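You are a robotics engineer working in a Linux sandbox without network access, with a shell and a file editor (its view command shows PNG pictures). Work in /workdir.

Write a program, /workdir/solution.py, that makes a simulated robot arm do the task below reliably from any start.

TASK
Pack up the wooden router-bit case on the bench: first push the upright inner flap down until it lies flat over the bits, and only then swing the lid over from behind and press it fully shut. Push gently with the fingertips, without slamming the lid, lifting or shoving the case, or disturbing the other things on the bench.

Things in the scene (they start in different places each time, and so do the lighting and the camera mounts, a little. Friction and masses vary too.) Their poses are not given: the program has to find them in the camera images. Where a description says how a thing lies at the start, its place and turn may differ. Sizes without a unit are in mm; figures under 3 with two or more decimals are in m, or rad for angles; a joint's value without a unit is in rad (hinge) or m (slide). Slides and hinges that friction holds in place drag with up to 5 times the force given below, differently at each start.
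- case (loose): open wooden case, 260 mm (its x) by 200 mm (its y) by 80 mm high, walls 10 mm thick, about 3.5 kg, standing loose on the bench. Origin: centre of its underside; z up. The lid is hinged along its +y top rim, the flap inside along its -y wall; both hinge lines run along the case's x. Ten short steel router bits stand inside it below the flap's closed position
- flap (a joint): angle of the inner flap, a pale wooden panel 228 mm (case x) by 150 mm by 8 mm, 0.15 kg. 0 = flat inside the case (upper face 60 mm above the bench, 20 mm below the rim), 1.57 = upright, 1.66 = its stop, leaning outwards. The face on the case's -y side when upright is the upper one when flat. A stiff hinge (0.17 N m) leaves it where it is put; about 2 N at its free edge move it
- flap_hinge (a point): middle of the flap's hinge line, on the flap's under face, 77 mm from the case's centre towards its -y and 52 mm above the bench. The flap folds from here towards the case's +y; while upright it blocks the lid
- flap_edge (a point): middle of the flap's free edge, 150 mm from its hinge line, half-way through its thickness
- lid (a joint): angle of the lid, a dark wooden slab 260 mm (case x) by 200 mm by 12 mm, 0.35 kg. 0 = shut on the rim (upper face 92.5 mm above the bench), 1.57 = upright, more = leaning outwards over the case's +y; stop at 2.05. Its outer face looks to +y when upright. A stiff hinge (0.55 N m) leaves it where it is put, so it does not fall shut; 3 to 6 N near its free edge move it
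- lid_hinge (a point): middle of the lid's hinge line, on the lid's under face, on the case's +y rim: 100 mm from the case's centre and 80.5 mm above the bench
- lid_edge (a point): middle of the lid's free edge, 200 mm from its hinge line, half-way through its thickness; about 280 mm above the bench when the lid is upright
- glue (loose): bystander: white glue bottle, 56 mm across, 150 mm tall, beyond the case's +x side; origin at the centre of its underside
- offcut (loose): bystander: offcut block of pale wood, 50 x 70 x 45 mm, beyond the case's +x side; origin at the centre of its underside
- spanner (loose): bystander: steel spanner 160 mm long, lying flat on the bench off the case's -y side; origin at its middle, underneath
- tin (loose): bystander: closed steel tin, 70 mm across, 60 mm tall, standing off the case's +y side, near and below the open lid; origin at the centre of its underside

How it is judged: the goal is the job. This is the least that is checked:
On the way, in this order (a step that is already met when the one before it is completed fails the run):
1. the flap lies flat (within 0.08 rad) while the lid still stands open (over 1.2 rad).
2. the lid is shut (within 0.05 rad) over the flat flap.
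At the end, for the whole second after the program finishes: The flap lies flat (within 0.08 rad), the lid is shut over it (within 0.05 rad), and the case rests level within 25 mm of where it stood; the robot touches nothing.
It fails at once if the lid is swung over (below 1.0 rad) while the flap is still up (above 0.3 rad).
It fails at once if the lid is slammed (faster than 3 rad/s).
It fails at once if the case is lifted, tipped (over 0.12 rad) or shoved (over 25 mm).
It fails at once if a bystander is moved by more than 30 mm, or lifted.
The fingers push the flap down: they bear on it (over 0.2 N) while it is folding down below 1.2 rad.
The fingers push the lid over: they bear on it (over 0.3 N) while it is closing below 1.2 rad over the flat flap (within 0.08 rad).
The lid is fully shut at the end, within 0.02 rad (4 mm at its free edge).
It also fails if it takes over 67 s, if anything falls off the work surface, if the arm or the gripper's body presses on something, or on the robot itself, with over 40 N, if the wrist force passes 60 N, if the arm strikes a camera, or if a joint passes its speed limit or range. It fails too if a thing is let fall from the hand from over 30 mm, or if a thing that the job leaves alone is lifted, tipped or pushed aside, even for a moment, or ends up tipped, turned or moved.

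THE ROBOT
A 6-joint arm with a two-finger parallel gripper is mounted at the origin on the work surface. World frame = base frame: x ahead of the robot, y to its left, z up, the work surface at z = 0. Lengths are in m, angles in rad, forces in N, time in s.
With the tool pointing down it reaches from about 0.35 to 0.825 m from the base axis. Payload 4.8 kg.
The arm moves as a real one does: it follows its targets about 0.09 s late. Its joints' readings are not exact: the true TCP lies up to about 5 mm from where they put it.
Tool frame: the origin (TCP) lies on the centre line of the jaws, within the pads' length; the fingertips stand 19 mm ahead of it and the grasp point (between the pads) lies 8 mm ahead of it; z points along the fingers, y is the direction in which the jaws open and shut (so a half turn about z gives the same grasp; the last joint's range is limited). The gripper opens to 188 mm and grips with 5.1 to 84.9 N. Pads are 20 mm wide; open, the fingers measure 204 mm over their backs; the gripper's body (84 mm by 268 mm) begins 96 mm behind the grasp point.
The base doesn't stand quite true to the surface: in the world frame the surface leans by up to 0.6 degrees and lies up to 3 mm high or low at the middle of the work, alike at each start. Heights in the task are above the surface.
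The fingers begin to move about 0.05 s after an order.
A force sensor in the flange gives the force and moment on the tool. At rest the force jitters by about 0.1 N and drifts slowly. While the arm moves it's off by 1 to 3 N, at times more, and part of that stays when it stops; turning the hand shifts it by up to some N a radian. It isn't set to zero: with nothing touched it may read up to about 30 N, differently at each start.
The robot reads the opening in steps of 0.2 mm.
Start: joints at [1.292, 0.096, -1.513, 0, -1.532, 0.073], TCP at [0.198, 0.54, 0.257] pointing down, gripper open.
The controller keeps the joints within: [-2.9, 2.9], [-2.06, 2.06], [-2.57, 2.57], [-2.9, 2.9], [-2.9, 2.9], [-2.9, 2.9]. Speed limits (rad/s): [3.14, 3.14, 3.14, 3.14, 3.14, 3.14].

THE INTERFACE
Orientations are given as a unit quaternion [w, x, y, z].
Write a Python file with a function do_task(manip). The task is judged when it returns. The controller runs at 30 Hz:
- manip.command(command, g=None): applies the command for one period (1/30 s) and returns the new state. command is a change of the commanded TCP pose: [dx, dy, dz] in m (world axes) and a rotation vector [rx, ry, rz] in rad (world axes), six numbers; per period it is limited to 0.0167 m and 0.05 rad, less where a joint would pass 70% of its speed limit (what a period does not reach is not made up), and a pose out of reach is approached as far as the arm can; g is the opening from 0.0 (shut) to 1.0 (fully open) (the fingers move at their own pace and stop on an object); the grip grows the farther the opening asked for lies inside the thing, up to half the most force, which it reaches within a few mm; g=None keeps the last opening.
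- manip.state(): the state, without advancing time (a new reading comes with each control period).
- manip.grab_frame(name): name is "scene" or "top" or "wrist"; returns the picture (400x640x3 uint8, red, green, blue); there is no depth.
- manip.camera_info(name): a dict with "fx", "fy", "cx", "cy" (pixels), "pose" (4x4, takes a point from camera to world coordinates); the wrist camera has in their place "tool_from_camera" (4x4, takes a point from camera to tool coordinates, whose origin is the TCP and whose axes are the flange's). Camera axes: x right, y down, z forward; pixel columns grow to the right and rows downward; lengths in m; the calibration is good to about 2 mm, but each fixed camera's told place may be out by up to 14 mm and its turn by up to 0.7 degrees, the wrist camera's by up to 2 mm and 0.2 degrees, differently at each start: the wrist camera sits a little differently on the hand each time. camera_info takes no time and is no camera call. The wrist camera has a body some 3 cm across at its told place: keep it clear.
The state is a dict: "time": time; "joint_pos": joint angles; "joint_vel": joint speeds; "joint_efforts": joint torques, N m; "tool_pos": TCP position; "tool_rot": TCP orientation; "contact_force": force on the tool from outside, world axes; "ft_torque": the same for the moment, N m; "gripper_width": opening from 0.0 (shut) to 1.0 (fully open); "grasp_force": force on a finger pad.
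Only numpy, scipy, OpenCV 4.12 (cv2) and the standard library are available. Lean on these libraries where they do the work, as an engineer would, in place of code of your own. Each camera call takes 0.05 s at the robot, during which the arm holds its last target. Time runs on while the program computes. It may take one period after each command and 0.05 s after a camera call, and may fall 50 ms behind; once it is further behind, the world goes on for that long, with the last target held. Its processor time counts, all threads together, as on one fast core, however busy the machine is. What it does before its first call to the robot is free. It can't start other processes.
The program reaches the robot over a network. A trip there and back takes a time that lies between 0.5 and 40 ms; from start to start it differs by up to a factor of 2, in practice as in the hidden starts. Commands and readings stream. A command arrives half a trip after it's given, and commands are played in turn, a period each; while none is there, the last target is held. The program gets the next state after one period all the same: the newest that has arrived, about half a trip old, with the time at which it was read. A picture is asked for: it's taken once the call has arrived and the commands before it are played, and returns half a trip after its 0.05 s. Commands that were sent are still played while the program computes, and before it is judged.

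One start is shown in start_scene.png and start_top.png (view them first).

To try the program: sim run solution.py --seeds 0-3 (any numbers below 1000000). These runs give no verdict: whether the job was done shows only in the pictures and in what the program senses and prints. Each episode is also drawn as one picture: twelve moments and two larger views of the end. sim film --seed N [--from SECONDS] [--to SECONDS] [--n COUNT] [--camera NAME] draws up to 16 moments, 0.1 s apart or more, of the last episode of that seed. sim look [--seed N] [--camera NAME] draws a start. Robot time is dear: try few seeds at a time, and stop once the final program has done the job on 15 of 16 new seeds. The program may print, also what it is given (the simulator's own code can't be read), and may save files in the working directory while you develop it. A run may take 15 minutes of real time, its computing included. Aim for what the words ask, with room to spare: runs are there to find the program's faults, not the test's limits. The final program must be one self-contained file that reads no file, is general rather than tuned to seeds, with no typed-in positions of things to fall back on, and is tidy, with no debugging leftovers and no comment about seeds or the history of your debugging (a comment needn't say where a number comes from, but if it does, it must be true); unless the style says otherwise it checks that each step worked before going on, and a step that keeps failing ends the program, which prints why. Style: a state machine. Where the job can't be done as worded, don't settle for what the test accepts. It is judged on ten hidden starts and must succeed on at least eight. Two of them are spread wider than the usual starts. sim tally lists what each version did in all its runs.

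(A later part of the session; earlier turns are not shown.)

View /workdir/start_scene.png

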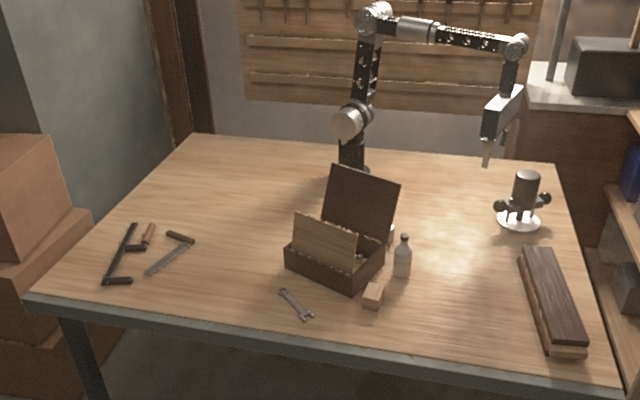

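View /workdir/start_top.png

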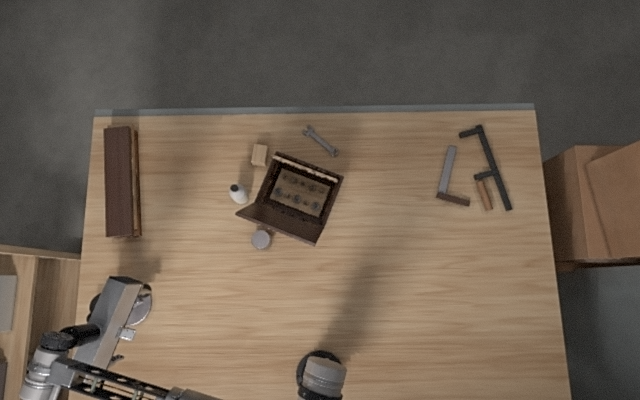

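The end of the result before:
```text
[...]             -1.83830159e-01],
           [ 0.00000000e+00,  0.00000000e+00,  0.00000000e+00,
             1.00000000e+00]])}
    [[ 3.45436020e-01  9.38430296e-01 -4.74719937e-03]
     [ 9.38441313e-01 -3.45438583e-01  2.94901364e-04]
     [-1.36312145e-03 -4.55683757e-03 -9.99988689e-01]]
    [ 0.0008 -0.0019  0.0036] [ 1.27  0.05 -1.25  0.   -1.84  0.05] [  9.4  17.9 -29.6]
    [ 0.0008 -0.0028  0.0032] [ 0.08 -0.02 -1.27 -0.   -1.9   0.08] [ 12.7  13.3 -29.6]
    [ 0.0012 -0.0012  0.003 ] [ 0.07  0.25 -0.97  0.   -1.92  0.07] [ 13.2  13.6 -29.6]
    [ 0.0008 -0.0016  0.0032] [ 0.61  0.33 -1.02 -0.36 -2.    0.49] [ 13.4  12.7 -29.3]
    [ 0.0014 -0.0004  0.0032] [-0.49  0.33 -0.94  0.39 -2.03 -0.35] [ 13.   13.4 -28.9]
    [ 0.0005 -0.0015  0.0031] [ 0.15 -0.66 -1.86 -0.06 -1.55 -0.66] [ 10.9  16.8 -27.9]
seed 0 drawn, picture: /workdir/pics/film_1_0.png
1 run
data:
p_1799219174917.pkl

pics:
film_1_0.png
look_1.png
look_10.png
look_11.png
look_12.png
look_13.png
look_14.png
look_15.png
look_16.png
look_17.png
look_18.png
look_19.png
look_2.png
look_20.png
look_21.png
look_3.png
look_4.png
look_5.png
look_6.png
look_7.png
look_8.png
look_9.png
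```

```bash
cd /workdir; cat > kin.py <<'E'
import pickle,glob,cv2,numpy as np
from scipy.spatial.transform import Rotation as Ro
from scipy.optimize import least_squares
log,fr=pickle.load(open(sorted(glob.glob('data/p_*'))[0],'rb'))
w=[f[1][...,::-1] for f in fr if f[0]=='wrist'][1:]
cv2.imwrite('m1.png',np.vstack([np.hstack(w[i:i+2]) for i in range(0,6,2)]))
L=log[::4]
Q=np.array([s['joint_pos'] for s in L]);P=np.array([s['tool_pos'] for s in L]);R=Ro.from_quat([np.roll(s['tool_rot'],-1) for s in L])
import itertools
best=[]
for ax in ('zyyzyz','zyyxyx'):
 for sg in itertools.product((1,-1),repeat=6):
  r=Ro.identity(len(Q))
  for i in range(6): r=r*Ro.from_euler(ax[i],sg[i]*Q[:,i])
  d=r.inv()*R; best.append(((d*d.mean().inv()).magnitude().max(),ax,sg,d.mean().as_matrix().round(3)))
best.sort(key=lambda b:b[0]);print(best[:2])
_,ax,sg,_=best[0]
r=Ro.identity(len(Q));A=[]
for i in range(6):
  r=r*Ro.from_euler(ax[i],sg[i]*Q[:,i]);A.append(r.as_matrix())
A=np.concatenate(A,2).reshape(-1,18)
x=np.linalg.lstsq(A,P.ravel(),rcond=1e-6)[0];print(x.reshape(6,3).round(4),np.abs(A@x-P.ravel()).max())
F=np.array([s['contact_force'] for s in log]);print(F[::8].round(1))
E
python3 kin.py
```

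View /workdir/m1.png

View /workdir/pics/film_1_0.png

```text
[(np.float64(1.1082383648564225e-15), 'zyyzyz', (1, 1, -1, 1, -1, 1), array([[-1., -0.,  0.],
       [ 0., -1.,  0.],
       [ 0.,  0.,  1.]])), (np.float64(0.574638134819354), 'zyyzyz', (1, 1, 1, -1, 1, 1), array([[-0.998, -0.007, -0.063],
       [ 0.005, -0.999,  0.033],
       [-0.063,  0.033,  0.997]]))]
[[-0.      0.0036  0.2439]
 [ 0.      0.0036  0.3863]
 [ 0.      0.0036  0.2684]
 [ 0.     -0.0263  0.2684]
 [ 0.     -0.0263  0.1751]
 [ 0.      0.      0.1751]] 5.551115123125783e-16
[[  9.1  17.5 -29.2]
 [  9.   17.8 -31.8]
 [  8.6  18.4 -30.6]
 [  8.7  18.3 -29.3]
 [  8.2  17.5 -29.1]
 [  8.9  17.8 -29.5]
 [  9.3  18.2 -29.7]
 [  7.2  20.5 -29.2]
 [  9.3  18.  -29.7]
 [ 10.4  18.4 -29.2]
 [ 11.9  19.  -28.4]
 [ 11.2  14.  -29. ]
 [ 11.8  14.6 -31.1]
 [ 14.5  13.9 -29.7]
 [ 13.5  13.  -29.9]
 [ 12.9  13.8 -29.4]
 [ 12.4  13.1 -29.1]
 [ 12.2  13.1 -29.6]
 [ 12.6  13.6 -29.2]
 [ 12.   14.2 -29.6]
 [ 13.6  12.9 -29.1]
 [ 13.3  13.4 -29.1]
 [ 13.2  13.6 -29.6]
 [ 12.8  12.  -28.9]
 [ 12.7  12.9 -28.4]
 [ 13.5  13.2 -28.8]
 [ 12.3  13.5 -30.5]
 [ 13.1  15.4 -29.3]
 [ 13.2  13.1 -29.8]
 [ 12.8  12.6 -29.1]
 [ 13.   13.1 -29.8]
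 [ 13.9  14.  -29.5]
 [ 13.   14.2 -28.1]
 [ 14.1  13.3 -29.7]
 [ 11.9  13.3 -30.2]
 [ 11.4  14.6 -28.8]
 [ 13.7  12.  -29.3]
 [ 12.1  12.2 -27.6]
 [ 13.7  13.  -28.6]
 [ 12.4  13.2 -29.6]
 [ 13.   13.4 -28.9]
 [ 14.2  12.4 -29.3]
 [ 13.5  15.  -29. ]
 [ 12.8  15.4 -29.3]
 [ 11.3  15.1 -27.7]
 [ 12.4  15.2 -27.6]
 [ 11.5  15.8 -27.8]
 [ 11.3  16.6 -28.3]
 [ 10.9  17.  -27.8]
 [ 10.9  16.8 -27.9]]
```

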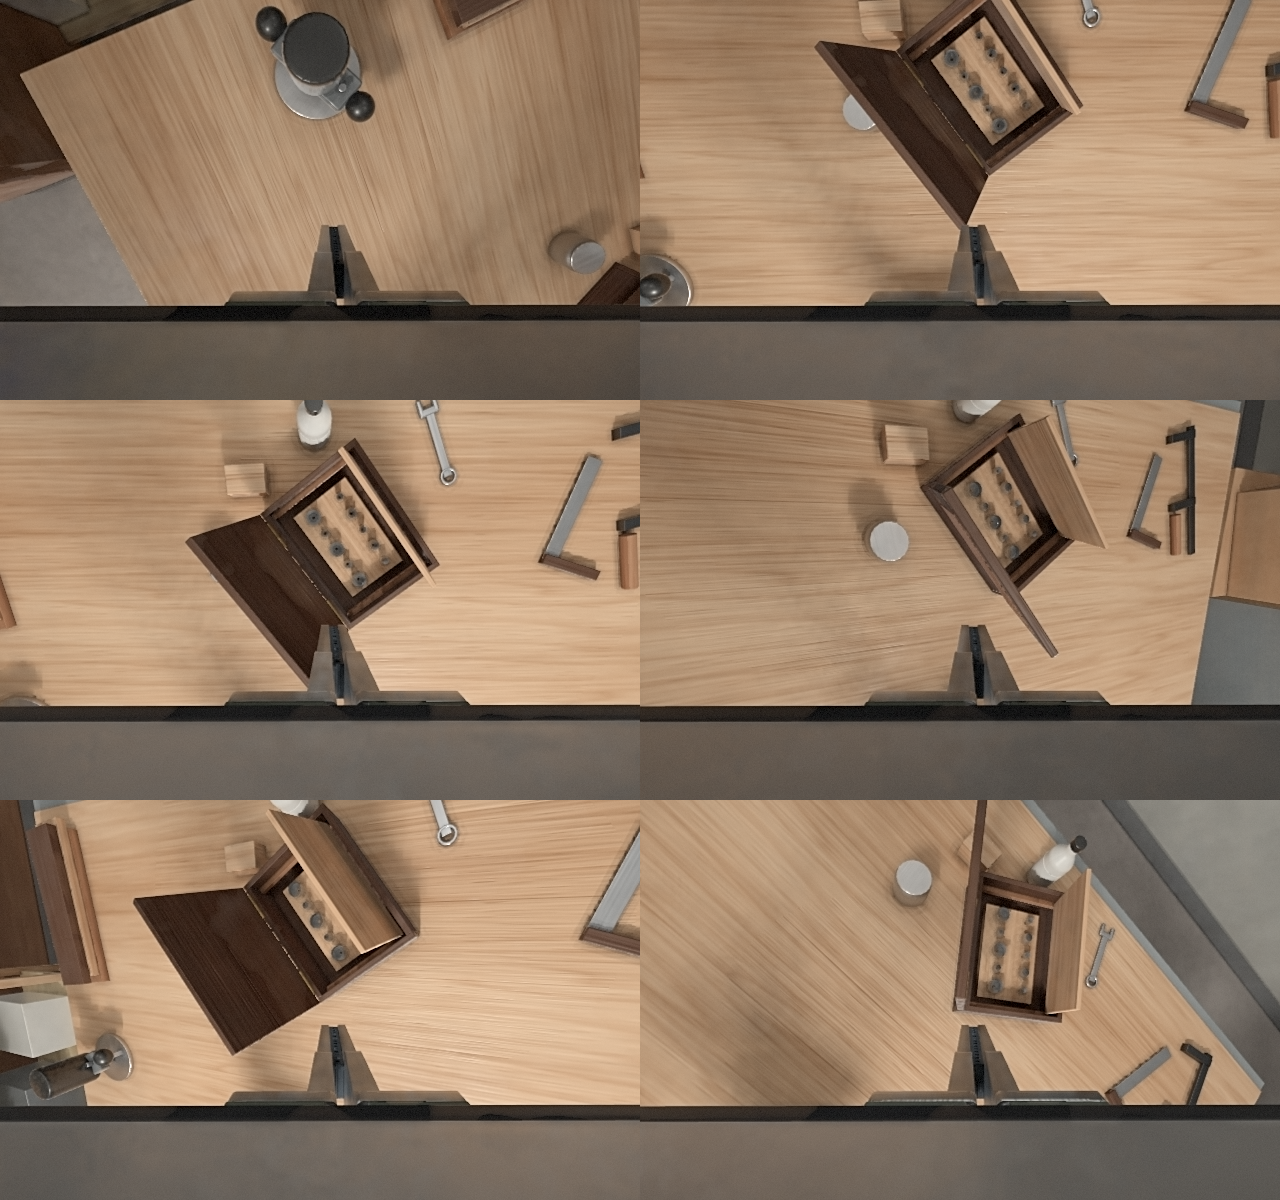

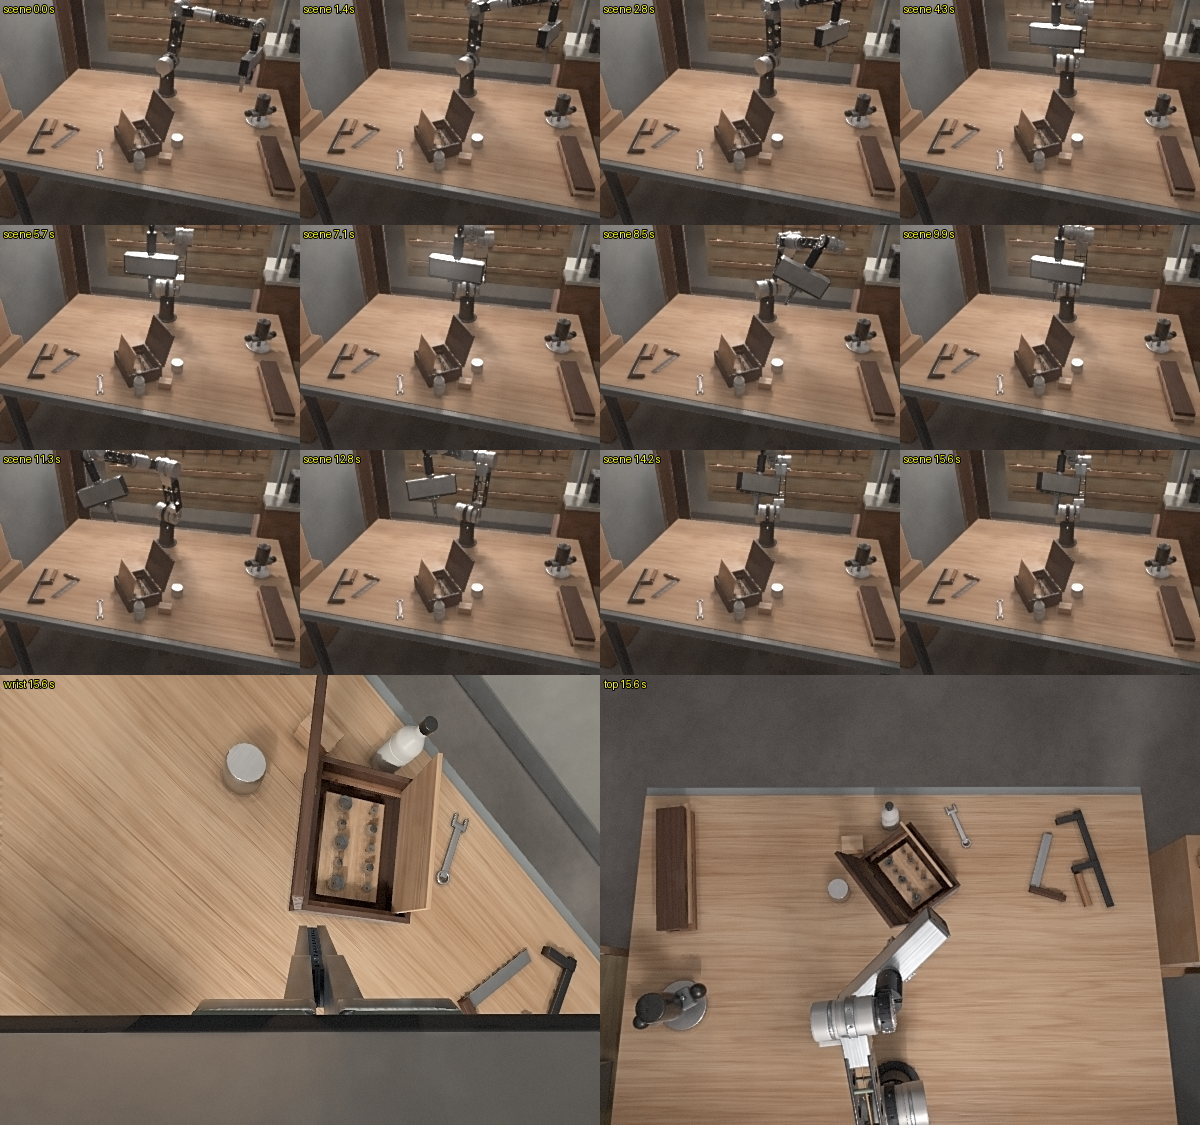

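```bash
cd /workdir; cat > p_head.py <<'E'
"""Pack up the router-bit case: fold the inner flap flat, then swing the lid shut.

The case is found roughly in the top camera, then measured by fitting a model of it to wrist
camera pictures. Each panel is pushed along its arc with the closed fingertips until its stop is
felt, and the result is checked by touch and by sight. A state machine runs the steps.
"""
from dataclasses import dataclass

import cv2
import numpy as np
from scipy.ndimage import map_coordinates
from scipy.optimize import least_squares
from scipy.spatial.transform import Rotation

cv2.setNumThreads(1)

DT = 1 / 30
TIME_LIMIT = 67.0


class StepFailed(Exception):
    """A step did not have the effect it should have had."""


def turn(axis, angle):
    """Matrix of a rotation about the x, y or z axis."""
    return cv2.Rodrigues(angle * np.eye(3)["xyz".index(axis)])[0]


def pose_of(rotation, position):
    pose = np.eye(4)
    pose[:3, :3], pose[:3, 3] = rotation, position
    return pose


def transform(pose, points):
    return points @ pose[:3, :3].T + pose[:3, 3]


# ---------------------------------------------------------------- model of the case

CASE_SIZE = (0.26, 0.20, 0.08)
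WALL = 0.01
CASE_X = np.array([1.0, 0.0, 0.0])
PALE, DARK, MIXED = 0, 1, 2     # how a surface looks; the bench counts as pale


@dataclass(frozen=True)
class Panel:
    """A hinged panel, in the case's frame. Its angle is 0 when it is closed."""
    name: str
    hinge: tuple
    folds_to: int       # side of the hinge, along the case's y, on which it lies when closed
    width: float
    length: float
    thickness: float
    open_stop: float
    shade: int

    def along(self, angle):
        """Direction from the hinge to the free edge."""
        return np.array([0.0, self.folds_to * np.cos(angle), np.sin(angle)])

    def outward(self, angle):
        """Normal of the face that is pushed."""
        return np.array([0.0, -self.folds_to * np.sin(angle), np.cos(angle)])

    def box(self, angle):
        along, outward = self.along(angle), self.outward(angle)
        centre = self.hinge + along * self.length / 2 + outward * self.thickness / 2
        return (np.column_stack([CASE_X, along, outward]), centre,
                np.array([self.width, self.length, self.thickness]) / 2, self.shade)


FLAP = Panel("flap", (0.0, -0.077, 0.052), 1, 0.228, 0.15, 0.008, 1.66, PALE)
LID = Panel("lid", (0.0, 0.1, 0.0805), -1, 0.26, 0.20, 0.012, 2.05, DARK)

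# A case estimate is the vector [x, y, z, yaw, flap angle, lid angle].
ANGLE_OF = {FLAP: 4, LID: 5}


def case_pose(case):
    return pose_of(turn("z", case[3]), case[:3])


def case_boxes(case):
    """The case as boxes (axes, centre, half sizes, shade) in its own frame."""
    x, y, z = np.array(CASE_SIZE) / 2
    w = WALL / 2
    fixed = [((0, s * (y - w), z), (x, w, z), DARK) for s in (-1, 1)]
    fixed += [((s * (x - w), 0, z), (w, y, z), DARK) for s in (-1, 1)]
    fixed += [((0, 0, 0.012), (x - 0.03, y - 0.03, 0.012), MIXED),      # bits and their holder
              ((0, 0, w), (x - w, y - w, w), DARK)]
    return ([(np.eye(3), np.array(c), np.array(h), shade) for c, h, shade in fixed]
            + [panel.box(case[i]) for panel, i in ANGLE_OF.items()])


# ---------------------------------------------------------------- vision

class View:
    """A picture, as log brightness, and the camera that took it."""

    def __init__(self, picture, info, tool_pose):
        self.on_wrist = "tool_from_camera" in info
        self.pose = tool_pose @ info["tool_from_camera"] if self.on_wrist else info["pose"]
        self.from_world = np.linalg.inv(self.pose)
        self.focal = np.array([info["fx"], info["fy"]])
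        self.centre = np.array([info["cx"], info["cy"]])
        grey = cv2.cvtColor(picture, cv2.COLOR_RGB2GRAY).astype(np.float32)
        self.image = np.log(cv2.GaussianBlur(grey, (0, 0), 0.7) + 40)

    def project(self, points):
        local = transform(self.from_world, points)
        return local[..., :2] / local[..., 2:] * self.focal + self.centre

    def rays(self, pixels):
        flat = (pixels - self.centre) / self.focal
        return np.concatenate([flat, np.ones_like(flat[..., :1])], -1) @ self.pose[:3, :3].T

    def on_plane(self, pixels, height):
        rays, eye = self.rays(pixels), self.pose[:3, 3]
        return eye + rays * (height - eye[2]) / rays[..., 2:]

    def usable(self, pixels):
        """Which pixels lie in the picture and are not hidden by the hand."""
        u, v = pixels[..., 0], pixels[..., 1]
        rows, cols = self.image.shape
        inside = (u > 1) & (u < cols - 2) & (v > 1) & (v < rows - 2)
        if not self.on_wrist:
            return inside
        fingers = (v > 215) & (np.abs(u - 337) < 25 + 0.4 * (v - 215))
        return inside & (v < 282) & ~fingers

    def cast(self, case, pixels):
        """Shade and depth of the model at the given pixels."""
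        pose = case_pose(case)
        eye = transform(np.linalg.inv(pose), self.pose[:3, 3])
        rays = (self.rays(pixels) @ pose[:3, :3]).T
        depth = np.full(len(pixels), np.inf)
        shades = np.full(len(pixels), PALE)
        for axes, centre, half, shade in case_boxes(case):
            inverse = 1 / (axes.T @ rays + 1e-12)
            middle = ((centre - eye) @ axes)[:, None] * inverse
            spread = half[:, None] * np.abs(inverse)
            near, far = (middle - spread).max(0), (middle + spread).min(0)
            hit = (near < far) & (near < depth)
            depth[hit], shades[hit] = near[hit], shade
        return shades, depth


def rough_guesses(view, count=4):
    """The best few poses of the open case, by matching drawings of it to an overhead picture."""
    height, half, shrink = 0.08, 36, 2
    image = cv2.resize(view.image, None, fx=1 / shrink, fy=1 / shrink, interpolation=cv2.INTER_AREA)
    rows, cols = np.array(image.shape) - 2 * half + 1
    spots = shrink * (np.dstack(np.meshgrid(np.arange(cols), np.arange(rows))) + half)
    places = view.on_plane(spots, height)
    radius = np.hypot(places[..., 0], places[..., 1])
    in_reach = (radius > 0.35) & (radius < 0.85)
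    patch = shrink * (np.dstack(np.meshgrid(*[np.arange(-half, half)] * 2)).reshape(-1, 2) + 0.25)

    def match(place, yaw, lid):
        case = np.array([place[0], place[1], 0, yaw, np.pi / 2, lid])
        shades, depth = view.cast(case, patch + view.project(place))
        drawing = np.float32([0, -1, -0.4])[shades].reshape(2 * half, -1)
        near = cv2.dilate(np.uint8(np.isfinite(depth)).reshape(drawing.shape), np.ones((11, 11)))
        scores = cv2.matchTemplate(image, cv2.GaussianBlur(drawing, (0, 0), 0.6),
                                   cv2.TM_CCOEFF_NORMED, mask=near)
        scores = np.where(in_reach, np.nan_to_num(scores), -1)
        best = np.unravel_index(scores.argmax(), scores.shape)
        case[:2] = places[best][:2]
        return scores[best], case

    # The drawing depends on where the case stands, so the second pass draws it where the first
    # one found it.
    place = places[in_reach].mean(0)
    for steps, lids in ((24, (1.9,)), (36, (1.7, 1.85, 2.0))):
        matches = sorted((match(place, yaw, lid) for lid in lids
                          for yaw in np.arange(steps) * 2 * np.pi / steps), key=lambda m: -m[0])
        place = np.append(matches[0][1][:2], height)
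    guesses = []
    for _, case in matches:
        if all(np.cos(case[3] - other[3]) < np.cos(0.5) for other in guesses):
            guesses.append(case)
    return guesses[:count]


def unit_box_edges(per_edge=14):
    """Points along the edges of the box [-1, 1]^3, and the directions of those edges."""
    steps = np.linspace(-0.93, 0.93, per_edge)
    line = np.array([(t, a, b) for a in (-1, 1) for b in (-1, 1) for t in steps])
    return (np.vstack([np.roll(line, k, 1) for k in range(3)]), np.repeat(np.eye(3), len(line), 0))


EDGE_POINTS, EDGE_DIRECTIONS = unit_box_edges()
# The walls' and panels' edges, without those across their thickness.
EDGED_BOXES = {i: EDGE_POINTS[EDGE_DIRECTIONS[:, thin] == 0] for i, thin in
               ((0, 1), (1, 1), (2, 0), (3, 0), (6, 2), (7, 2))}


def edge_points(case, slide=0.0):
    """World points on the model's edges, optionally slid along those edges."""
    points = []
    for axes, centre, half, _ in case_boxes(case):
        long_edge = EDGE_DIRECTIONS @ half > 0.02
        points.append(centre + (EDGE_POINTS * half + EDGE_DIRECTIONS * slide)[long_edge] @ axes.T)
    return transform(case_pose(case), np.vstack(points))


def find_edges(view, case, reach):
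    """Seek the model's visible dark-to-pale edges in a picture, up to `reach` pixels away.

    Returns the indices of their model points, their normals in the picture, where they were
    found, and whether they were distinct there.
    """
    points = edge_points(case)
    pixels = view.project(points)
    normals = (view.project(edge_points(case, 0.001)) - pixels)[:, ::-1] * (1, -1)
    normals /= np.linalg.norm(normals, axis=1, keepdims=True) + 1e-12
    shades, depth = view.cast(case, np.vstack([pixels + k * normals for k in (-0.05, 0.05, -2, 2)]))
    shades, depth = shades.reshape(4, -1), depth.reshape(4, -1)
    visible = np.abs(depth[:2].min(0) - transform(view.from_world, points)[:, 2]) < 0.004
    contrast = (shades[0] + shades[1] == PALE + DARK) & (shades[:2] == shades[2:]).all(0)
    clear = view.usable(pixels + reach * normals) & view.usable(pixels - reach * normals)
    index = np.flatnonzero(visible & contrast & clear)
    normals = normals[index] * np.where(shades[0, index] == DARK, 1, -1)[:, None]

    offsets = np.arange(-reach - 1, reach + 1.1, 0.5)
    line = pixels[index, None] + offsets[:, None] * normals[:, None]
    profile = map_coordinates(view.image, (line[..., 1], line[..., 0]), order=1, mode="nearest")
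    rise, offsets = profile[:, 4:] - profile[:, :-4], offsets[2:-2]
    best = (np.minimum(rise, 0.3 + 0.2 * rise) * (1 - 0.4 * (offsets / reach) ** 2)).argmax(1)
    distinct = rise[np.arange(len(index)), best] > 0.07
    return index, normals, pixels[index] + offsets[best, None] * normals, distinct


def fit_case(views, guess, reaches, slack):
    """Fit the model to the pictures; `slack` is how far each number may plausibly be off."""
    case = np.array(guess)
    for reach in reaches:
        edges = []
        for view in views:
            index, normals, found, distinct = find_edges(view, case, reach)
            edges.append((view, index[distinct], normals[distinct], found[distinct]))

        def misfit(trial):
            points = edge_points(trial)
            gaps = [((view.project(points[index]) - found) * normals).sum(1)
                    for view, index, normals, found in edges]
            return np.concatenate(gaps + [(trial - guess) / slack])

        case = least_squares(misfit, case, loss="cauchy", f_scale=max(1.0, reach / 5),
                             x_scale=slack, max_nfev=6).x
    return case


def agreement(views, case):
    """Share of the model's edges that the pictures show within 2.5 pixels of their place."""
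    good, points = [], edge_points(case)
    for view in views:
        index, _, found, distinct = find_edges(view, case, 6)
        good.append(distinct & (np.linalg.norm(found - view.project(points[index]), axis=1) < 2.5))
    good = np.concatenate(good)
    return good.sum() / max(len(good), 40)


def measure_case(views, guesses):
    """The best fit to the wrist pictures that any of the guesses leads to, and its agreement."""
    slack = np.array([0.03, 0.03, 0.002, 0.2, 0.2, 0.2])
    best = (0.0, guesses[0])
    for guess in guesses:
        case = fit_case(views, guess, (30, 24, 16, 10, 6, 4, 3), slack)
        best = max(best, (agreement(views, case), case), key=lambda fit: fit[0])
        if best[0] > 0.85:
            break
    return best
E
python3 - <<'E'
s=open('p_head.py').read()
a=s.index("# The walls' and panels' edges");b=s.index("\n\ndef edge_points")
open('p_head.py','w').write(s[:a]+s[b:])
E
cat > viz.py <<'E'
from p_head import *
def tp(s): return pose_of(Rotation.from_quat(np.roll(s['tool_rot'],-1)).as_matrix(),s['tool_pos'])
def draw(pic,v,case):
    im=np.ascontiguousarray(pic[...,::-1]); 
    idx,n,f,d=find_edges(v,case,3); px=v.project(edge_points(case))[idx]
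    for p,dd in zip(px,d): cv2.circle(im,tuple(np.round(p*8).astype(int)),8,(0,255,0) if dd else (0,0,255),-1,cv2.LINE_AA,3)
    return im
E
cat > t1.py <<'E'
from viz import *
import pickle,glob,time
log,fr=pickle.load(open(sorted(glob.glob('data/p_*'))[0],'rb'))
info=fr[1][2]
out=[]
for i in range(9,21):
    pic=cv2.imread(f'pics/look_{i}.png')[...,::-1].copy();v=View(pic,info,None)
    t=time.process_time();g=rough_guesses(v);print(i-9,time.process_time()-t,g[0].round(2),[round(x[3],2) for x in g])
    out.append(draw(pic,v,g[0])[80:300,170:470])
cv2.imwrite('m1.png',np.vstack([np.hstack(out[i:i+4]) for i in range(0,12,4)]))
g=rough_guesses(View(fr[1][1],info,None))
W=[f for f in fr if f[0]=='wrist'][3:]
vs=[View(f[1],f[2],tp(f[3])) for f in W]
t=time.process_time();a,c=measure_case(vs,g);print(a,c.round(4),time.process_time()-t)
for v in vs: print(measure_case([v],[c]))
o=[draw(f[1],v,c) for f,v in zip(W,vs)]
cv2.imwrite('m2.png',np.vstack([np.hstack(o[i:i+2]) for i in (0,2)]))
E
OMP_NUM_THREADS=1 python3 t1.py
```

View /workdir/m1.png

View /workdir/m2.png

```text
0 0.863988392 [ 0.69 -0.07  0.    0.7   1.57  2.  ] [np.float64(0.7), np.float64(2.09), np.float64(4.54), np.float64(5.41)]
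1 0.8148122229999999 [0.58 0.15 0.   1.4  1.57 1.85] [np.float64(1.4), np.float64(0.35), np.float64(5.76), np.float64(4.19)]
2 0.8148936029999998 [ 0.58 -0.    0.    3.32  1.57  2.  ] [np.float64(3.32), np.float64(0.52), np.float64(2.79), np.float64(5.59)]
3 0.8262561179999999 [ 0.6  -0.04  0.    3.49  1.57  1.7 ] [np.float64(3.49), np.float64(0.52), np.float64(5.24), np.float64(4.71)]
4 0.8446919149999998 [ 0.51 -0.08  0.    0.17  1.57  1.85] [np.float64(0.17), np.float64(2.97), np.float64(4.01), np.float64(3.49)]
5 0.8496403770000001 [0.58 0.16 0.   2.27 1.57 2.  ] [np.float64(2.27), np.float64(4.89), np.float64(5.41), np.float64(0.0)]
6 0.8145392429999996 [0.48 0.1  0.   4.01 1.57 1.85] [np.float64(4.01), np.float64(0.52), np.float64(5.41), np.float64(0.0)]
7 0.769249866 [0.56 0.12 0.   0.52 1.57 1.85] [np.float64(0.52), np.float64(3.32), np.float64(4.19), np.float64(4.71)]
8 0.7932030749999992 [0.55 0.18 0.   5.06 1.57 1.7 ] [np.float64(5.06), np.float64(1.92), np.float64(0.17), np.float64(4.54)]
9 0.8164551729999996 [ 0.64 -0.07  0.    3.14  1.57  1.85] [np.float64(3.14), np.float64(0.35), np.float64(4.54), np.float64(5.76)]
10 0.8281215090000007 [ 0.55 -0.06  0.    4.71  1.57  1.7 ] [np.float64(4.71), np.float64(1.57), np.float64(0.0), np.float64(2.97)]
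11 0.825759767000001 [ 0.66 -0.14  0.    2.44  1.57  1.85] [np.float64(2.44), np.float64(1.05), np.float64(4.19), np.float64(4.71)]
0.9478957915831663 [ 6.5680e-01 -4.7400e-02 -9.0000e-04  6.4240e-01  1.3515e+00  1.8478e+00] 0.08952236400000047
(np.float64(0.9727272727272728), array([ 0.661797  , -0.05054415, -0.02646364,  0.65084426,  1.34636496,
        1.87466501]))
(np.float64(0.7007874015748031), array([ 0.64959295, -0.06294658, -0.02473987,  0.63942764,  1.60809073,
        1.84410815]))
(np.float64(0.9693251533742331), array([ 0.65896429, -0.04638587, -0.00343186,  0.64950392,  1.34973829,
        1.87427665]))
(np.float64(0.9215686274509803), array([ 0.65972592, -0.04735573, -0.0031965 ,  0.64535717,  1.43648148,
        1.84626278]))
```

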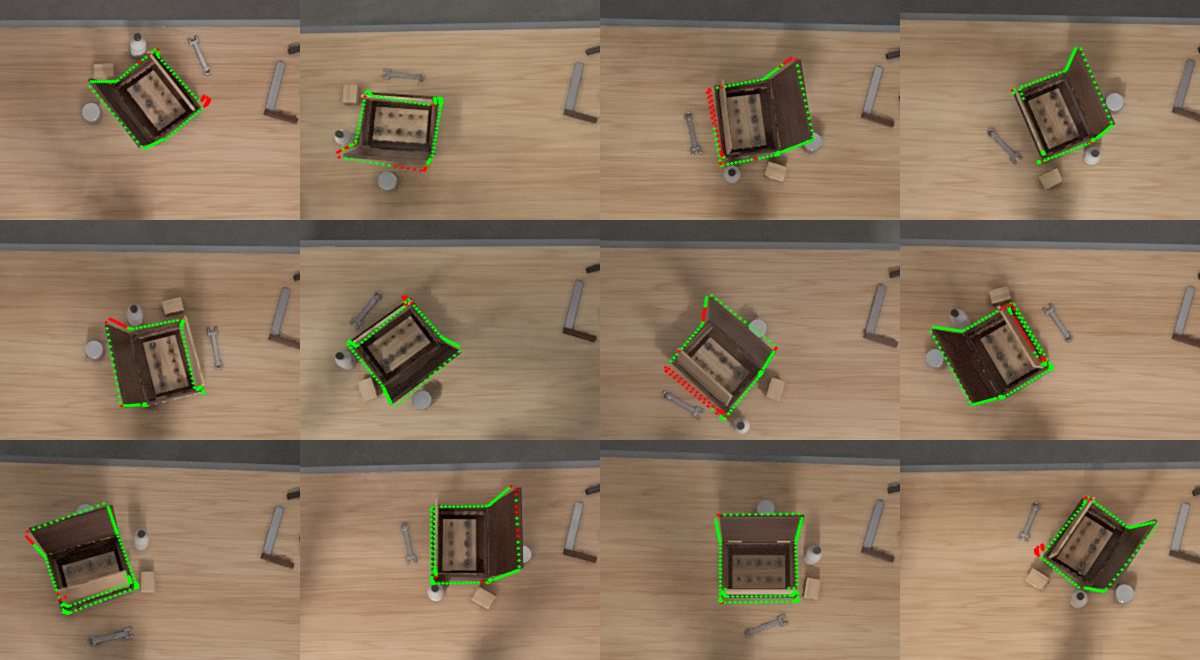

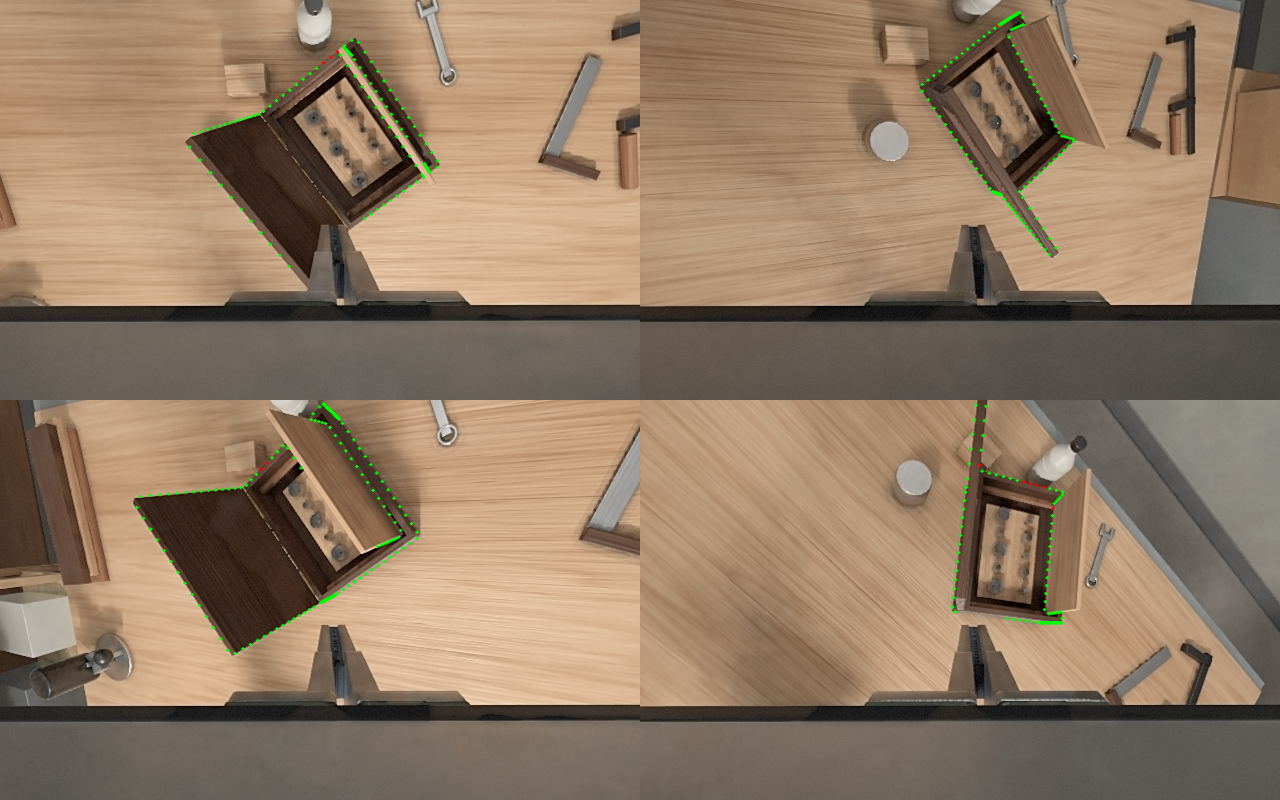

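```bash
cd /workdir; python3 - <<'E'
s=open('p_head.py').read()
s=s.replace('''            gaps = [((view.project(points[index]) - found) * normals).sum(1)
                    for view, index, normals, found in edges]
            return np.concatenate(gaps + [(trial - guess) / slack])

        case = least_squares(misfit, case, loss="cauchy", f_scale=max(1.0, reach / 5),
                             x_scale=slack, max_nfev=6).x
''','''            gaps = np.concatenate([((view.project(points[index]) - found) * normals).sum(1)
                                   for view, index, normals, found in edges])
            outlier = max(1.5, reach / 3)
            return np.append(outlier * np.arctan(gaps / outlier), (trial - guess) / slack)

        case = least_squares(misfit, case, x_scale=slack, max_nfev=8).x
''')
s=s.replace('''    slack = np.array([0.03, 0.03, 0.002, 0.2, 0.2, 0.2])
    best = (0.0, guesses[0])
    for guess in guesses:
        case = fit_case(views, guess, (30, 24, 16, 10, 6, 4, 3), slack)
        best = max(best, (agreement(views, case), case), key=lambda fit: fit[0])
        if best[0] > 0.85:
            break
    return best
''','''    slack = np.array([0.03, 0.03, 0.002, 0.2, 0.2, 0.2])
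    fits = [fit_case(views, guess, reaches, slack) for guess in guesses]
    return max(((agreement(views, case), case) for case in fits), key=lambda fit: fit[0])
''').replace("def measure_case(views, guesses):","def measure_case(views, guesses, reaches):")
open('p_head.py','w').write(s)
E
cat > p_tail.py <<'E'


# ---------------------------------------------------------------- the arm

# Each joint's axis and sense, and the link that follows it.
CHAIN = (("z", 1, (0, 0, 0.2439)), ("y", 1, (0, 0.0108, 0.3863)), ("y", -1, (0, 0, 0.5368)),
         ("z", 1, (0, -0.0526, 0)), ("y", -1, (0, 0, 0.3502)), ("z", 1, (0, 0, 0)))
WRIST_TO_TCP = CHAIN[4][2][2]
JOINT_LOW = np.array([-2.7, -1.9, -2.4, -2.7, -2.7, -2.75])
JOINT_HIGH = np.array([2.7, 1.9, -0.3, 2.7, -0.3, 2.75])    # elbow and wrist stay bent
WRIST_MIN_RADIUS = 0.30
FINGERTIP = 0.019
FINGER_WIDTH = 0.02
SAFE_HEIGHT = 0.35      # of the TCP: the fingertips clear the upright lid


def forward(joints):
    rotation, position = np.eye(3), np.zeros(3)
    for (axis, sense, link), angle in zip(CHAIN, joints):
        rotation = rotation @ turn(axis, sense * angle)
        position = position + rotation @ link
    return pose_of(rotation @ turn("z", np.pi), position)


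def difference(goal, start):
    """The shift and the rotation vector that take one pose to another."""
    rotation = Rotation.from_matrix(goal[:3, :3] @ start[:3, :3].T)
    return np.append(goal[:3, 3] - start[:3, 3], rotation.as_rotvec())


def inverse(pose, seed=None):
    """Joint angles for a tool pose, or None if it is not comfortably within reach."""
    wrist = transform(pose, np.array([0, 0, -WRIST_TO_TCP]))
    if np.hypot(*wrist[:2]) < WRIST_MIN_RADIUS:
        return None
    if seed is None:
        bearing = np.arctan2(wrist[1], wrist[0])
        roll = (bearing - np.arctan2(pose[1, 0], pose[0, 0]) + np.pi) % (2 * np.pi) - np.pi
        seed = [bearing, 0.2, -1.3, 0.0, -1.7, roll]
    fit = least_squares(lambda q: (forward(q) - pose)[:3].ravel(), seed, method="lm", max_nfev=150)
    within = np.all((fit.x > JOINT_LOW) & (fit.x < JOINT_HIGH))
    return fit.x if fit.cost < 1e-9 and within else None


def eased(duration):
    """Shares of a move, one for each period, that start and end gently."""
    steps = max(int(np.ceil(duration / DT)), 1)
    return (1 - np.cos(np.pi * np.arange(1, steps + 1) / steps)) / 2


class Arm:
    """The robot with its fingers shut; keeps track of the commanded tool pose."""

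    def __init__(self, manip):
        self.manip = manip
        self.state = manip.state()
        self.target = self.pose
        self.force_bias = np.zeros(3)

    @property
    def pose(self):
        rotation = Rotation.from_quat(np.roll(self.state["tool_rot"], -1))
        return pose_of(rotation.as_matrix(), self.state["tool_pos"])

    @property
    def joints(self):
        return np.array(self.state["joint_pos"])

    @property
    def force(self):
        """The force that the fingers put on what they touch."""
        return self.force_bias - self.state["contact_force"]

    def step(self, pose):
        self.state = self.manip.command(difference(pose, self.target), 0.0)
        self.target = pose

    def hold(self, duration):
        for _ in range(round(duration / DT)):
            self.step(self.target)

    def settle(self):
        """Come to rest in free air, then take the pose as reached and zero the force sensor."""
        self.hold(0.3)
        forces = []
        for _ in range(4):
            self.hold(DT)
            forces.append(self.state["contact_force"])
        self.force_bias = np.mean(forces, axis=0)
        self.target = self.pose

    def slide_to(self, position, speed, force_limit=np.inf):
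        """Move the TCP along a straight line without turning the hand."""
        rotation, start = self.target[:3, :3], self.target[:3, 3]
        for share in eased(0.3 + np.linalg.norm(position - start) / speed):
            self.step(pose_of(rotation, start + share * (position - start)))
            if np.linalg.norm(self.force) > force_limit:
                raise StepFailed("the hand met something on its way down")

    def withdraw(self):
        """Draw the hand back along its fingers to the safe height."""
        if self.target[2, 3] < SAFE_HEIGHT - 0.01:
            self.slide_to(raised(self.target)[:3, 3], 0.2)
            self.settle()

    def travel(self, joints):
        """Swing to other joint angles, above everything on the bench."""
        start = self.joints
        distance = np.linalg.norm(forward(joints)[:3, 3] - self.target[:3, 3])
        angle = np.linalg.norm(joints - start)
        for share in eased(0.4 + max(distance / 0.27, angle / 0.9)):
            pose = forward(start + share * (joints - start))
            pose[2, 3] = max(pose[2, 3], SAFE_HEIGHT - 0.01)
            self.step(pose)
        self.settle()

    def look(self, camera):
        picture = self.manip.grab_frame(camera)
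        self.state = self.manip.state()
        return View(picture, self.manip.camera_info(camera), self.pose)


def raised(pose):
    """The pose drawn back along the fingers to the safe height."""
    back = (SAFE_HEIGHT - pose[2, 3]) / pose[2, 2]
    return pose_of(pose[:3, :3], pose[:3, 3] + back * pose[:3, 2])


def survey(arm, case, offsets):
    """Wrist pictures of the case, from offsets (away from the base, to the left) above it."""
    camera = arm.manip.camera_info("wrist")["tool_from_camera"][:3, 3]
    aim = np.array([case[0], case[1], 0.12])
    bearing = np.arctan2(case[1], case[0])
    heading = turn("z", bearing - np.clip(arm.joints[5], -2.0, 2.0))[:, 0]
    if arm.joints[0] < bearing:
        offsets = offsets[::-1]
    views = []
    for out, left in offsets:
        for shift in (0.0, 0.05, -0.05, 0.1, -0.1, -0.2):
            eye = aim + turn("z", bearing) @ (out + shift, left, 0.48)
            down = (aim - eye) / np.linalg.norm(aim - eye)
            across = np.cross(down, heading)
            across /= np.linalg.norm(across)
            rotation = np.column_stack([np.cross(across, down), across, down])
            joints = inverse(pose_of(rotation, eye - rotation @ camera))
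            if joints is not None:
                arm.travel(joints)
                views.append(arm.look("wrist"))
                break
    if len(views) < 2:
        raise StepFailed("the wrist camera cannot be brought over the case")
    return views


# ---------------------------------------------------------------- pushing a panel

OVERLAP = 0.028                 # how far inside the free edge the fingertips bear
OVERLAP_RANGE = (0.018, 0.048)
STANDOFF = 0.028                # gap behind the free edge at which the fingers come down
PAST_CLOSED = 0.016             # how far beyond the closed position the stop is sought
STOP_FORCE = 6.0                # rise over the hinge's drag that shows the stop
FORCE_LIMIT = 35.0
# The hand's lean at the end of a stroke; over the flap it leans away from the open lid.
END_TILT = {FLAP: 0.3, LID: 0.0}
START_TILTS = {FLAP: (0.3, 0.15, 0.0, -0.15, -0.3, -0.45), LID: (0.0, -0.15, -0.3, -0.45, -0.6)}


@dataclass
class Stroke:
    """The hand's path as it folds a panel, with the hand's long side parallel to the hinge."""
    panel: Panel
    frame: np.ndarray
    start: float        # panel angle at which the stroke begins
    start_tilt: float   # the hand's lean there, positive away from where the panel folds to
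    side: int           # which way round the hand is

    def pose(self, angle, overlap=OVERLAP):
        """Tool pose at which the fingertips touch the panel when it stands at `angle`."""
        panel = self.panel
        tilt = np.interp(angle, (0.4, max(self.start, 1.5)), (END_TILT[panel], self.start_tilt))
        up, behind = panel.along(np.pi / 2 + tilt), panel.outward(np.pi / 2 + tilt)
        outward = panel.outward(angle)
        edge = panel.hinge + panel.length * panel.along(angle) + panel.thickness * outward
        # A panel that leans out farther than the fingers meets them with its edge; otherwise
        # a corner of the fingertips meets its face.
        corner = edge - overlap * panel.along(min(angle, np.pi / 2 + tilt))
        tip = corner + FINGER_WIDTH * (behind / 2 + outward * max(0.0, np.sin(tilt - angle)))
        jaws = self.side * CASE_X
        return self.frame @ pose_of(np.column_stack([np.cross(up, jaws), jaws, -up]),
                                    tip + FINGERTIP * up)

    def entry_joints(self):
        """Joint angles above the stroke's start, or None if any of the stroke is out of reach."""
        poses = [self.pose(angle) for angle in np.linspace(self.start, 0, 5)]
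        entry = joints = inverse(raised(poses[0]))
        for pose in poses + [raised(poses[-1])]:
            if joints is not None:
                joints = inverse(pose, joints)
        return None if joints is None else entry


def plan_stroke(arm, case, panel):
    """The stroke with the best lean that is within reach, and the joint angles to enter it."""
    start = max(case[ANGLE_OF[panel]], 0.15) + STANDOFF / panel.length
    for tilt in START_TILTS[panel]:
        strokes = [Stroke(panel, case_pose(case), start, tilt, side) for side in (1, -1)]
        plans = [(stroke, stroke.entry_joints()) for stroke in strokes]
        plans = [plan for plan in plans if plan[1] is not None]
        if plans:
            return min(plans, key=lambda plan: np.abs(plan[1] - arm.joints).max())
    raise StepFailed(f"the {panel.name} is out of reach")


def push(arm, stroke, known_drag):
    """Fold the panel until its stop is felt; returns the force with which its hinge dragged."""
    panel, axes = stroke.panel, stroke.frame[:3, :3]
    angle, overlap, rate = stroke.start, OVERLAP, 0.0
    slow_from = 0.016 / panel.length
    drags = []
    while angle > -PAST_CLOSED / panel.length:
        speed = np.interp(angle, (slow_from, 0.35, 1.4, 1.7), (0.008, 0.055, 0.055, 0.04))
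        rate = min(speed / panel.length, rate + 0.6 * DT)
        angle -= rate * DT
        arm.step(stroke.pose(angle, overlap))

        folding = -arm.force @ axes @ panel.outward(angle)
        to_hinge = -arm.force @ axes @ panel.along(angle)
        if np.linalg.norm(arm.force) > FORCE_LIMIT:
            raise StepFailed(f"the {panel.name} jammed at {angle:.2f} rad")
        if angle > slow_from:
            drags.append(folding)
        else:
            drag = max(known_drag, np.median(drags[-25:]))
            if folding > drag + STOP_FORCE:
                arm.hold(0.2)
                print(f"{panel.name}: hinge drag {drag:.1f} N, stop felt at {angle:.3f} rad")
                return drag

        # Bearing towards the hinge as well holds the case down, so that a stiff hinge cannot
        # tip or shove it. The fingertips creep along the panel to keep that share of the force.
        wanted = folding * np.tan(np.clip(angle, 0.0, 0.55))
        creep = np.clip(0.0008 * (wanted - to_hinge), -0.012, 0.012)
        overlap = np.clip(overlap + creep * DT, *OVERLAP_RANGE)
    raise StepFailed(f"the {panel.name}'s stop was not felt")


# ---------------------------------------------------------------- the job

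MIN_AGREEMENT = 0.6
SEEN_CLOSED = {FLAP: 0.07, LID: 0.04}
MAX_TRIES = 3


class Job:
    """Each state is a method that returns the next state, or raises StepFailed."""

    def __init__(self, manip):
        self.arm = Arm(manip)
        self.guesses = []
        self.case = None
        self.panel = FLAP           # the panel being worked on
        self.stop_felt = False
        self.drag = {FLAP: 0.0, LID: 0.0}

    def find_case(self):
        self.arm.settle()
        self.guesses = rough_guesses(self.arm.look("top"))
        self.arm.withdraw()
        return self.measure

    def measure(self):
        views = survey(self.arm, self.guesses[0], ((-0.02, 0.18), (-0.13, 0.0), (-0.02, -0.18)))
        guesses = [np.r_[guess[:4], flap, guess[5]] for guess in self.guesses[:1]
                   for flap in (1.3, 1.6)] + self.guesses[1:]
        self.accept(*measure_case(views, guesses, (30, 24, 16, 10, 6, 4, 3)))
        return self.fold

    def fold(self):
        self.stop_felt = False
        stroke, entry = plan_stroke(self.arm, self.case, self.panel)
        self.arm.travel(entry)
        self.arm.slide_to(stroke.pose(stroke.start)[:3, 3], 0.11, force_limit=9.0)
        self.arm.settle()
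        self.drag[self.panel] = push(self.arm, stroke, self.drag[self.panel])
        self.stop_felt = True
        self.arm.withdraw()
        return self.check

    def check(self):
        panel, index = self.panel, ANGLE_OF[self.panel]
        views = survey(self.arm, self.case, ((-0.05, 0.14), (-0.05, -0.14)))
        angles = (0.0, 0.2, 0.6) if self.stop_felt else np.arange(0.0, panel.open_stop, 0.2)
        guesses = [np.r_[self.case[:index], angle, self.case[index + 1:]] for angle in angles]
        self.accept(*measure_case(views, guesses, (12, 8, 5, 3)))
        if not self.stop_felt:
            return self.fold
        if self.case[index] > SEEN_CLOSED[panel]:
            self.stop_felt = False
            raise StepFailed(f"the {panel.name} is still {self.case[index]:.2f} rad open")
        if panel is LID:
            return None
        self.panel = LID
        return self.fold

    def accept(self, score, case):
        print(f"case at ({case[0]:.3f}, {case[1]:.3f}, {case[2]:.3f}), yaw {case[3]:.2f}, "
              f"flap {case[4]:.3f}, lid {case[5]:.3f}, {score:.0%} of its edges seen")
        if score < MIN_AGREEMENT:
            raise StepFailed("the pictures do not match the model of the case")
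        self.case = case

    def run(self):
        state, failures = self.find_case, {FLAP: 0, LID: 0}
        while state is not None:
            try:
                state = state()
            except StepFailed as problem:
                print(f"{state.__name__} failed: {problem}")
                self.arm.withdraw()
                failures[self.panel] += 1
                if failures[self.panel] >= MAX_TRIES:
                    print(f"giving up: {problem}")
                    return
                state = self.find_case if self.case is None else self.check
        print("the case is packed")


def do_task(manip):
    Job(manip).run()
E
cat > dbg.py <<'E'

import pickle, time as _t
class _Rec:
    def __init__(s,m): s.m=m; s.log=[]; s.fr=[]; s.push=[]
    def command(s,c,g=None):
        r=s.m.command(c,g); s.log.append((np.array(c),r)); return r
    def state(s): return s.m.state()
    def camera_info(s,n): return s.m.camera_info(n)
    def grab_frame(s,n):
        p=s.m.grab_frame(n); s.fr.append((n,p,s.m.camera_info(n),s.m.state())); return p
_push=push
def push(arm,stroke,*a):
    rec=[];op=stroke.pose
    def pose(angle,overlap=OVERLAP):
        ax=stroke.frame[:3,:3]
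        rec.append((arm.state['time'],angle,overlap,-arm.force@ax@stroke.panel.outward(angle),-arm.force@ax@stroke.panel.along(angle),arm.force@ax[:,0]))
        return op(angle,overlap)
    stroke.pose=pose
    print('t=%.1f'%arm.state['time'],'tilt',stroke.start_tilt,'q',arm.joints.round(2))
    try: return _push(arm,stroke,*a)
    finally: arm.manip.push.append(np.array(rec)); print('  end force',arm.force.round(1))
def do_task(m):
    r=_Rec(m)
    try: Job(r).run()
    finally: pickle.dump((r.log,r.fr,r.push),open('data/r_%d.pkl'%(_t.time()*1000),'wb'))
E
cat p_head.py p_tail.py > solution.py; cat solution.py dbg.py > dev.py
cat > t2.py <<'E'
from solution import *
import time,collections
class A: joints=np.array([0,0,-1.3,0,-1.8,0.])
print(forward([1.292, 0.096, -1.513, 0, -1.532, 0.073]).round(3))
for r in (.42,.48,.55,.62,.68,.74,.8):
  for p in (FLAP,LID):
    o=[];t=time.time()
    for yaw in np.arange(16)*np.pi/8+.05:
        try:o.append('%5.2f'%plan_stroke(A,np.array([r,0,0,yaw,1.66,2.05]),p)[0].start_tilt)
        except StepFailed:o.append('  XX ')
    print(r,p.name[:3],*o,round((time.time()-t)/16,2))
E
python3 t2.py
```

```text
[[ 0.345  0.939  0.     0.198]
 [ 0.939 -0.345  0.001  0.54 ]
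 [ 0.001 -0.    -1.     0.258]
 [ 0.     0.     0.     1.   ]]
0.42 fla  0.30  0.30  0.30  0.30  0.30  0.30  0.30  0.30  0.30  0.30  0.00   XX    XX    XX   0.30  0.30 0.05
0.42 lid  0.00  0.00 -0.15 -0.45 -0.45 -0.30  0.00  0.00  0.00  0.00  0.00  0.00  0.00  0.00  0.00  0.00 0.04
0.48 fla  0.30  0.30  0.30  0.30  0.30  0.30  0.30  0.30  0.30  0.30  0.30  0.00  0.00  0.15  0.30  0.30 0.04
0.48 lid  0.00  0.00  0.00 -0.15 -0.30 -0.15  0.00  0.00  0.00  0.00  0.00  0.00  0.00  0.00  0.00  0.00 0.04
0.55 fla  0.30  0.30  0.30  0.15  0.15  0.15  0.30  0.30  0.30  0.30  0.30  0.15  0.15  0.30  0.30  0.30 0.04
0.55 lid  0.00  0.00  0.00  0.00  0.00  0.00  0.00  0.00  0.00  0.00  0.00  0.00  0.00  0.00  0.00  0.00 0.04
0.62 fla  0.30  0.30  0.15  0.00  0.00  0.00  0.15  0.30  0.30  0.30  0.30  0.30  0.30  0.30  0.30  0.30 0.04
0.62 lid  0.00  0.00  0.00  0.00  0.00  0.00  0.00  0.00  0.00  0.00 -0.15 -0.15 -0.15 -0.15 -0.15  0.00 0.04
0.68 fla  0.30  0.00   XX    XX    XX    XX   0.00  0.15  0.30  0.30  0.30  0.30  0.30  0.30  0.30  0.30 0.07
0.68 lid  0.00  0.00  0.00  0.00  0.00  0.00  0.00  0.00  0.00 -0.15 -0.30 -0.30 -0.30 -0.30 -0.30  0.00 0.05
0.74 fla  0.15   XX    XX    XX    XX    XX    XX    XX   0.30  0.30  0.30  0.30  0.30  0.30  0.30  0.30 0.09
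0.74 lid  0.00  0.00  0.00   XX    XX    XX   0.00  0.00  0.00 -0.30 -0.45 -0.45 -0.45 -0.45 -0.45 -0.30 0.08
0.8 fla   XX    XX    XX    XX    XX    XX    XX    XX    XX   0.30  0.30  0.30  0.30  0.30  0.30  0.30 0.09
0.8 lid   XX    XX    XX    XX    XX    XX    XX    XX    XX  -0.45 -0.60 -0.60 -0.60 -0.60 -0.60 -0.60 0.14
```

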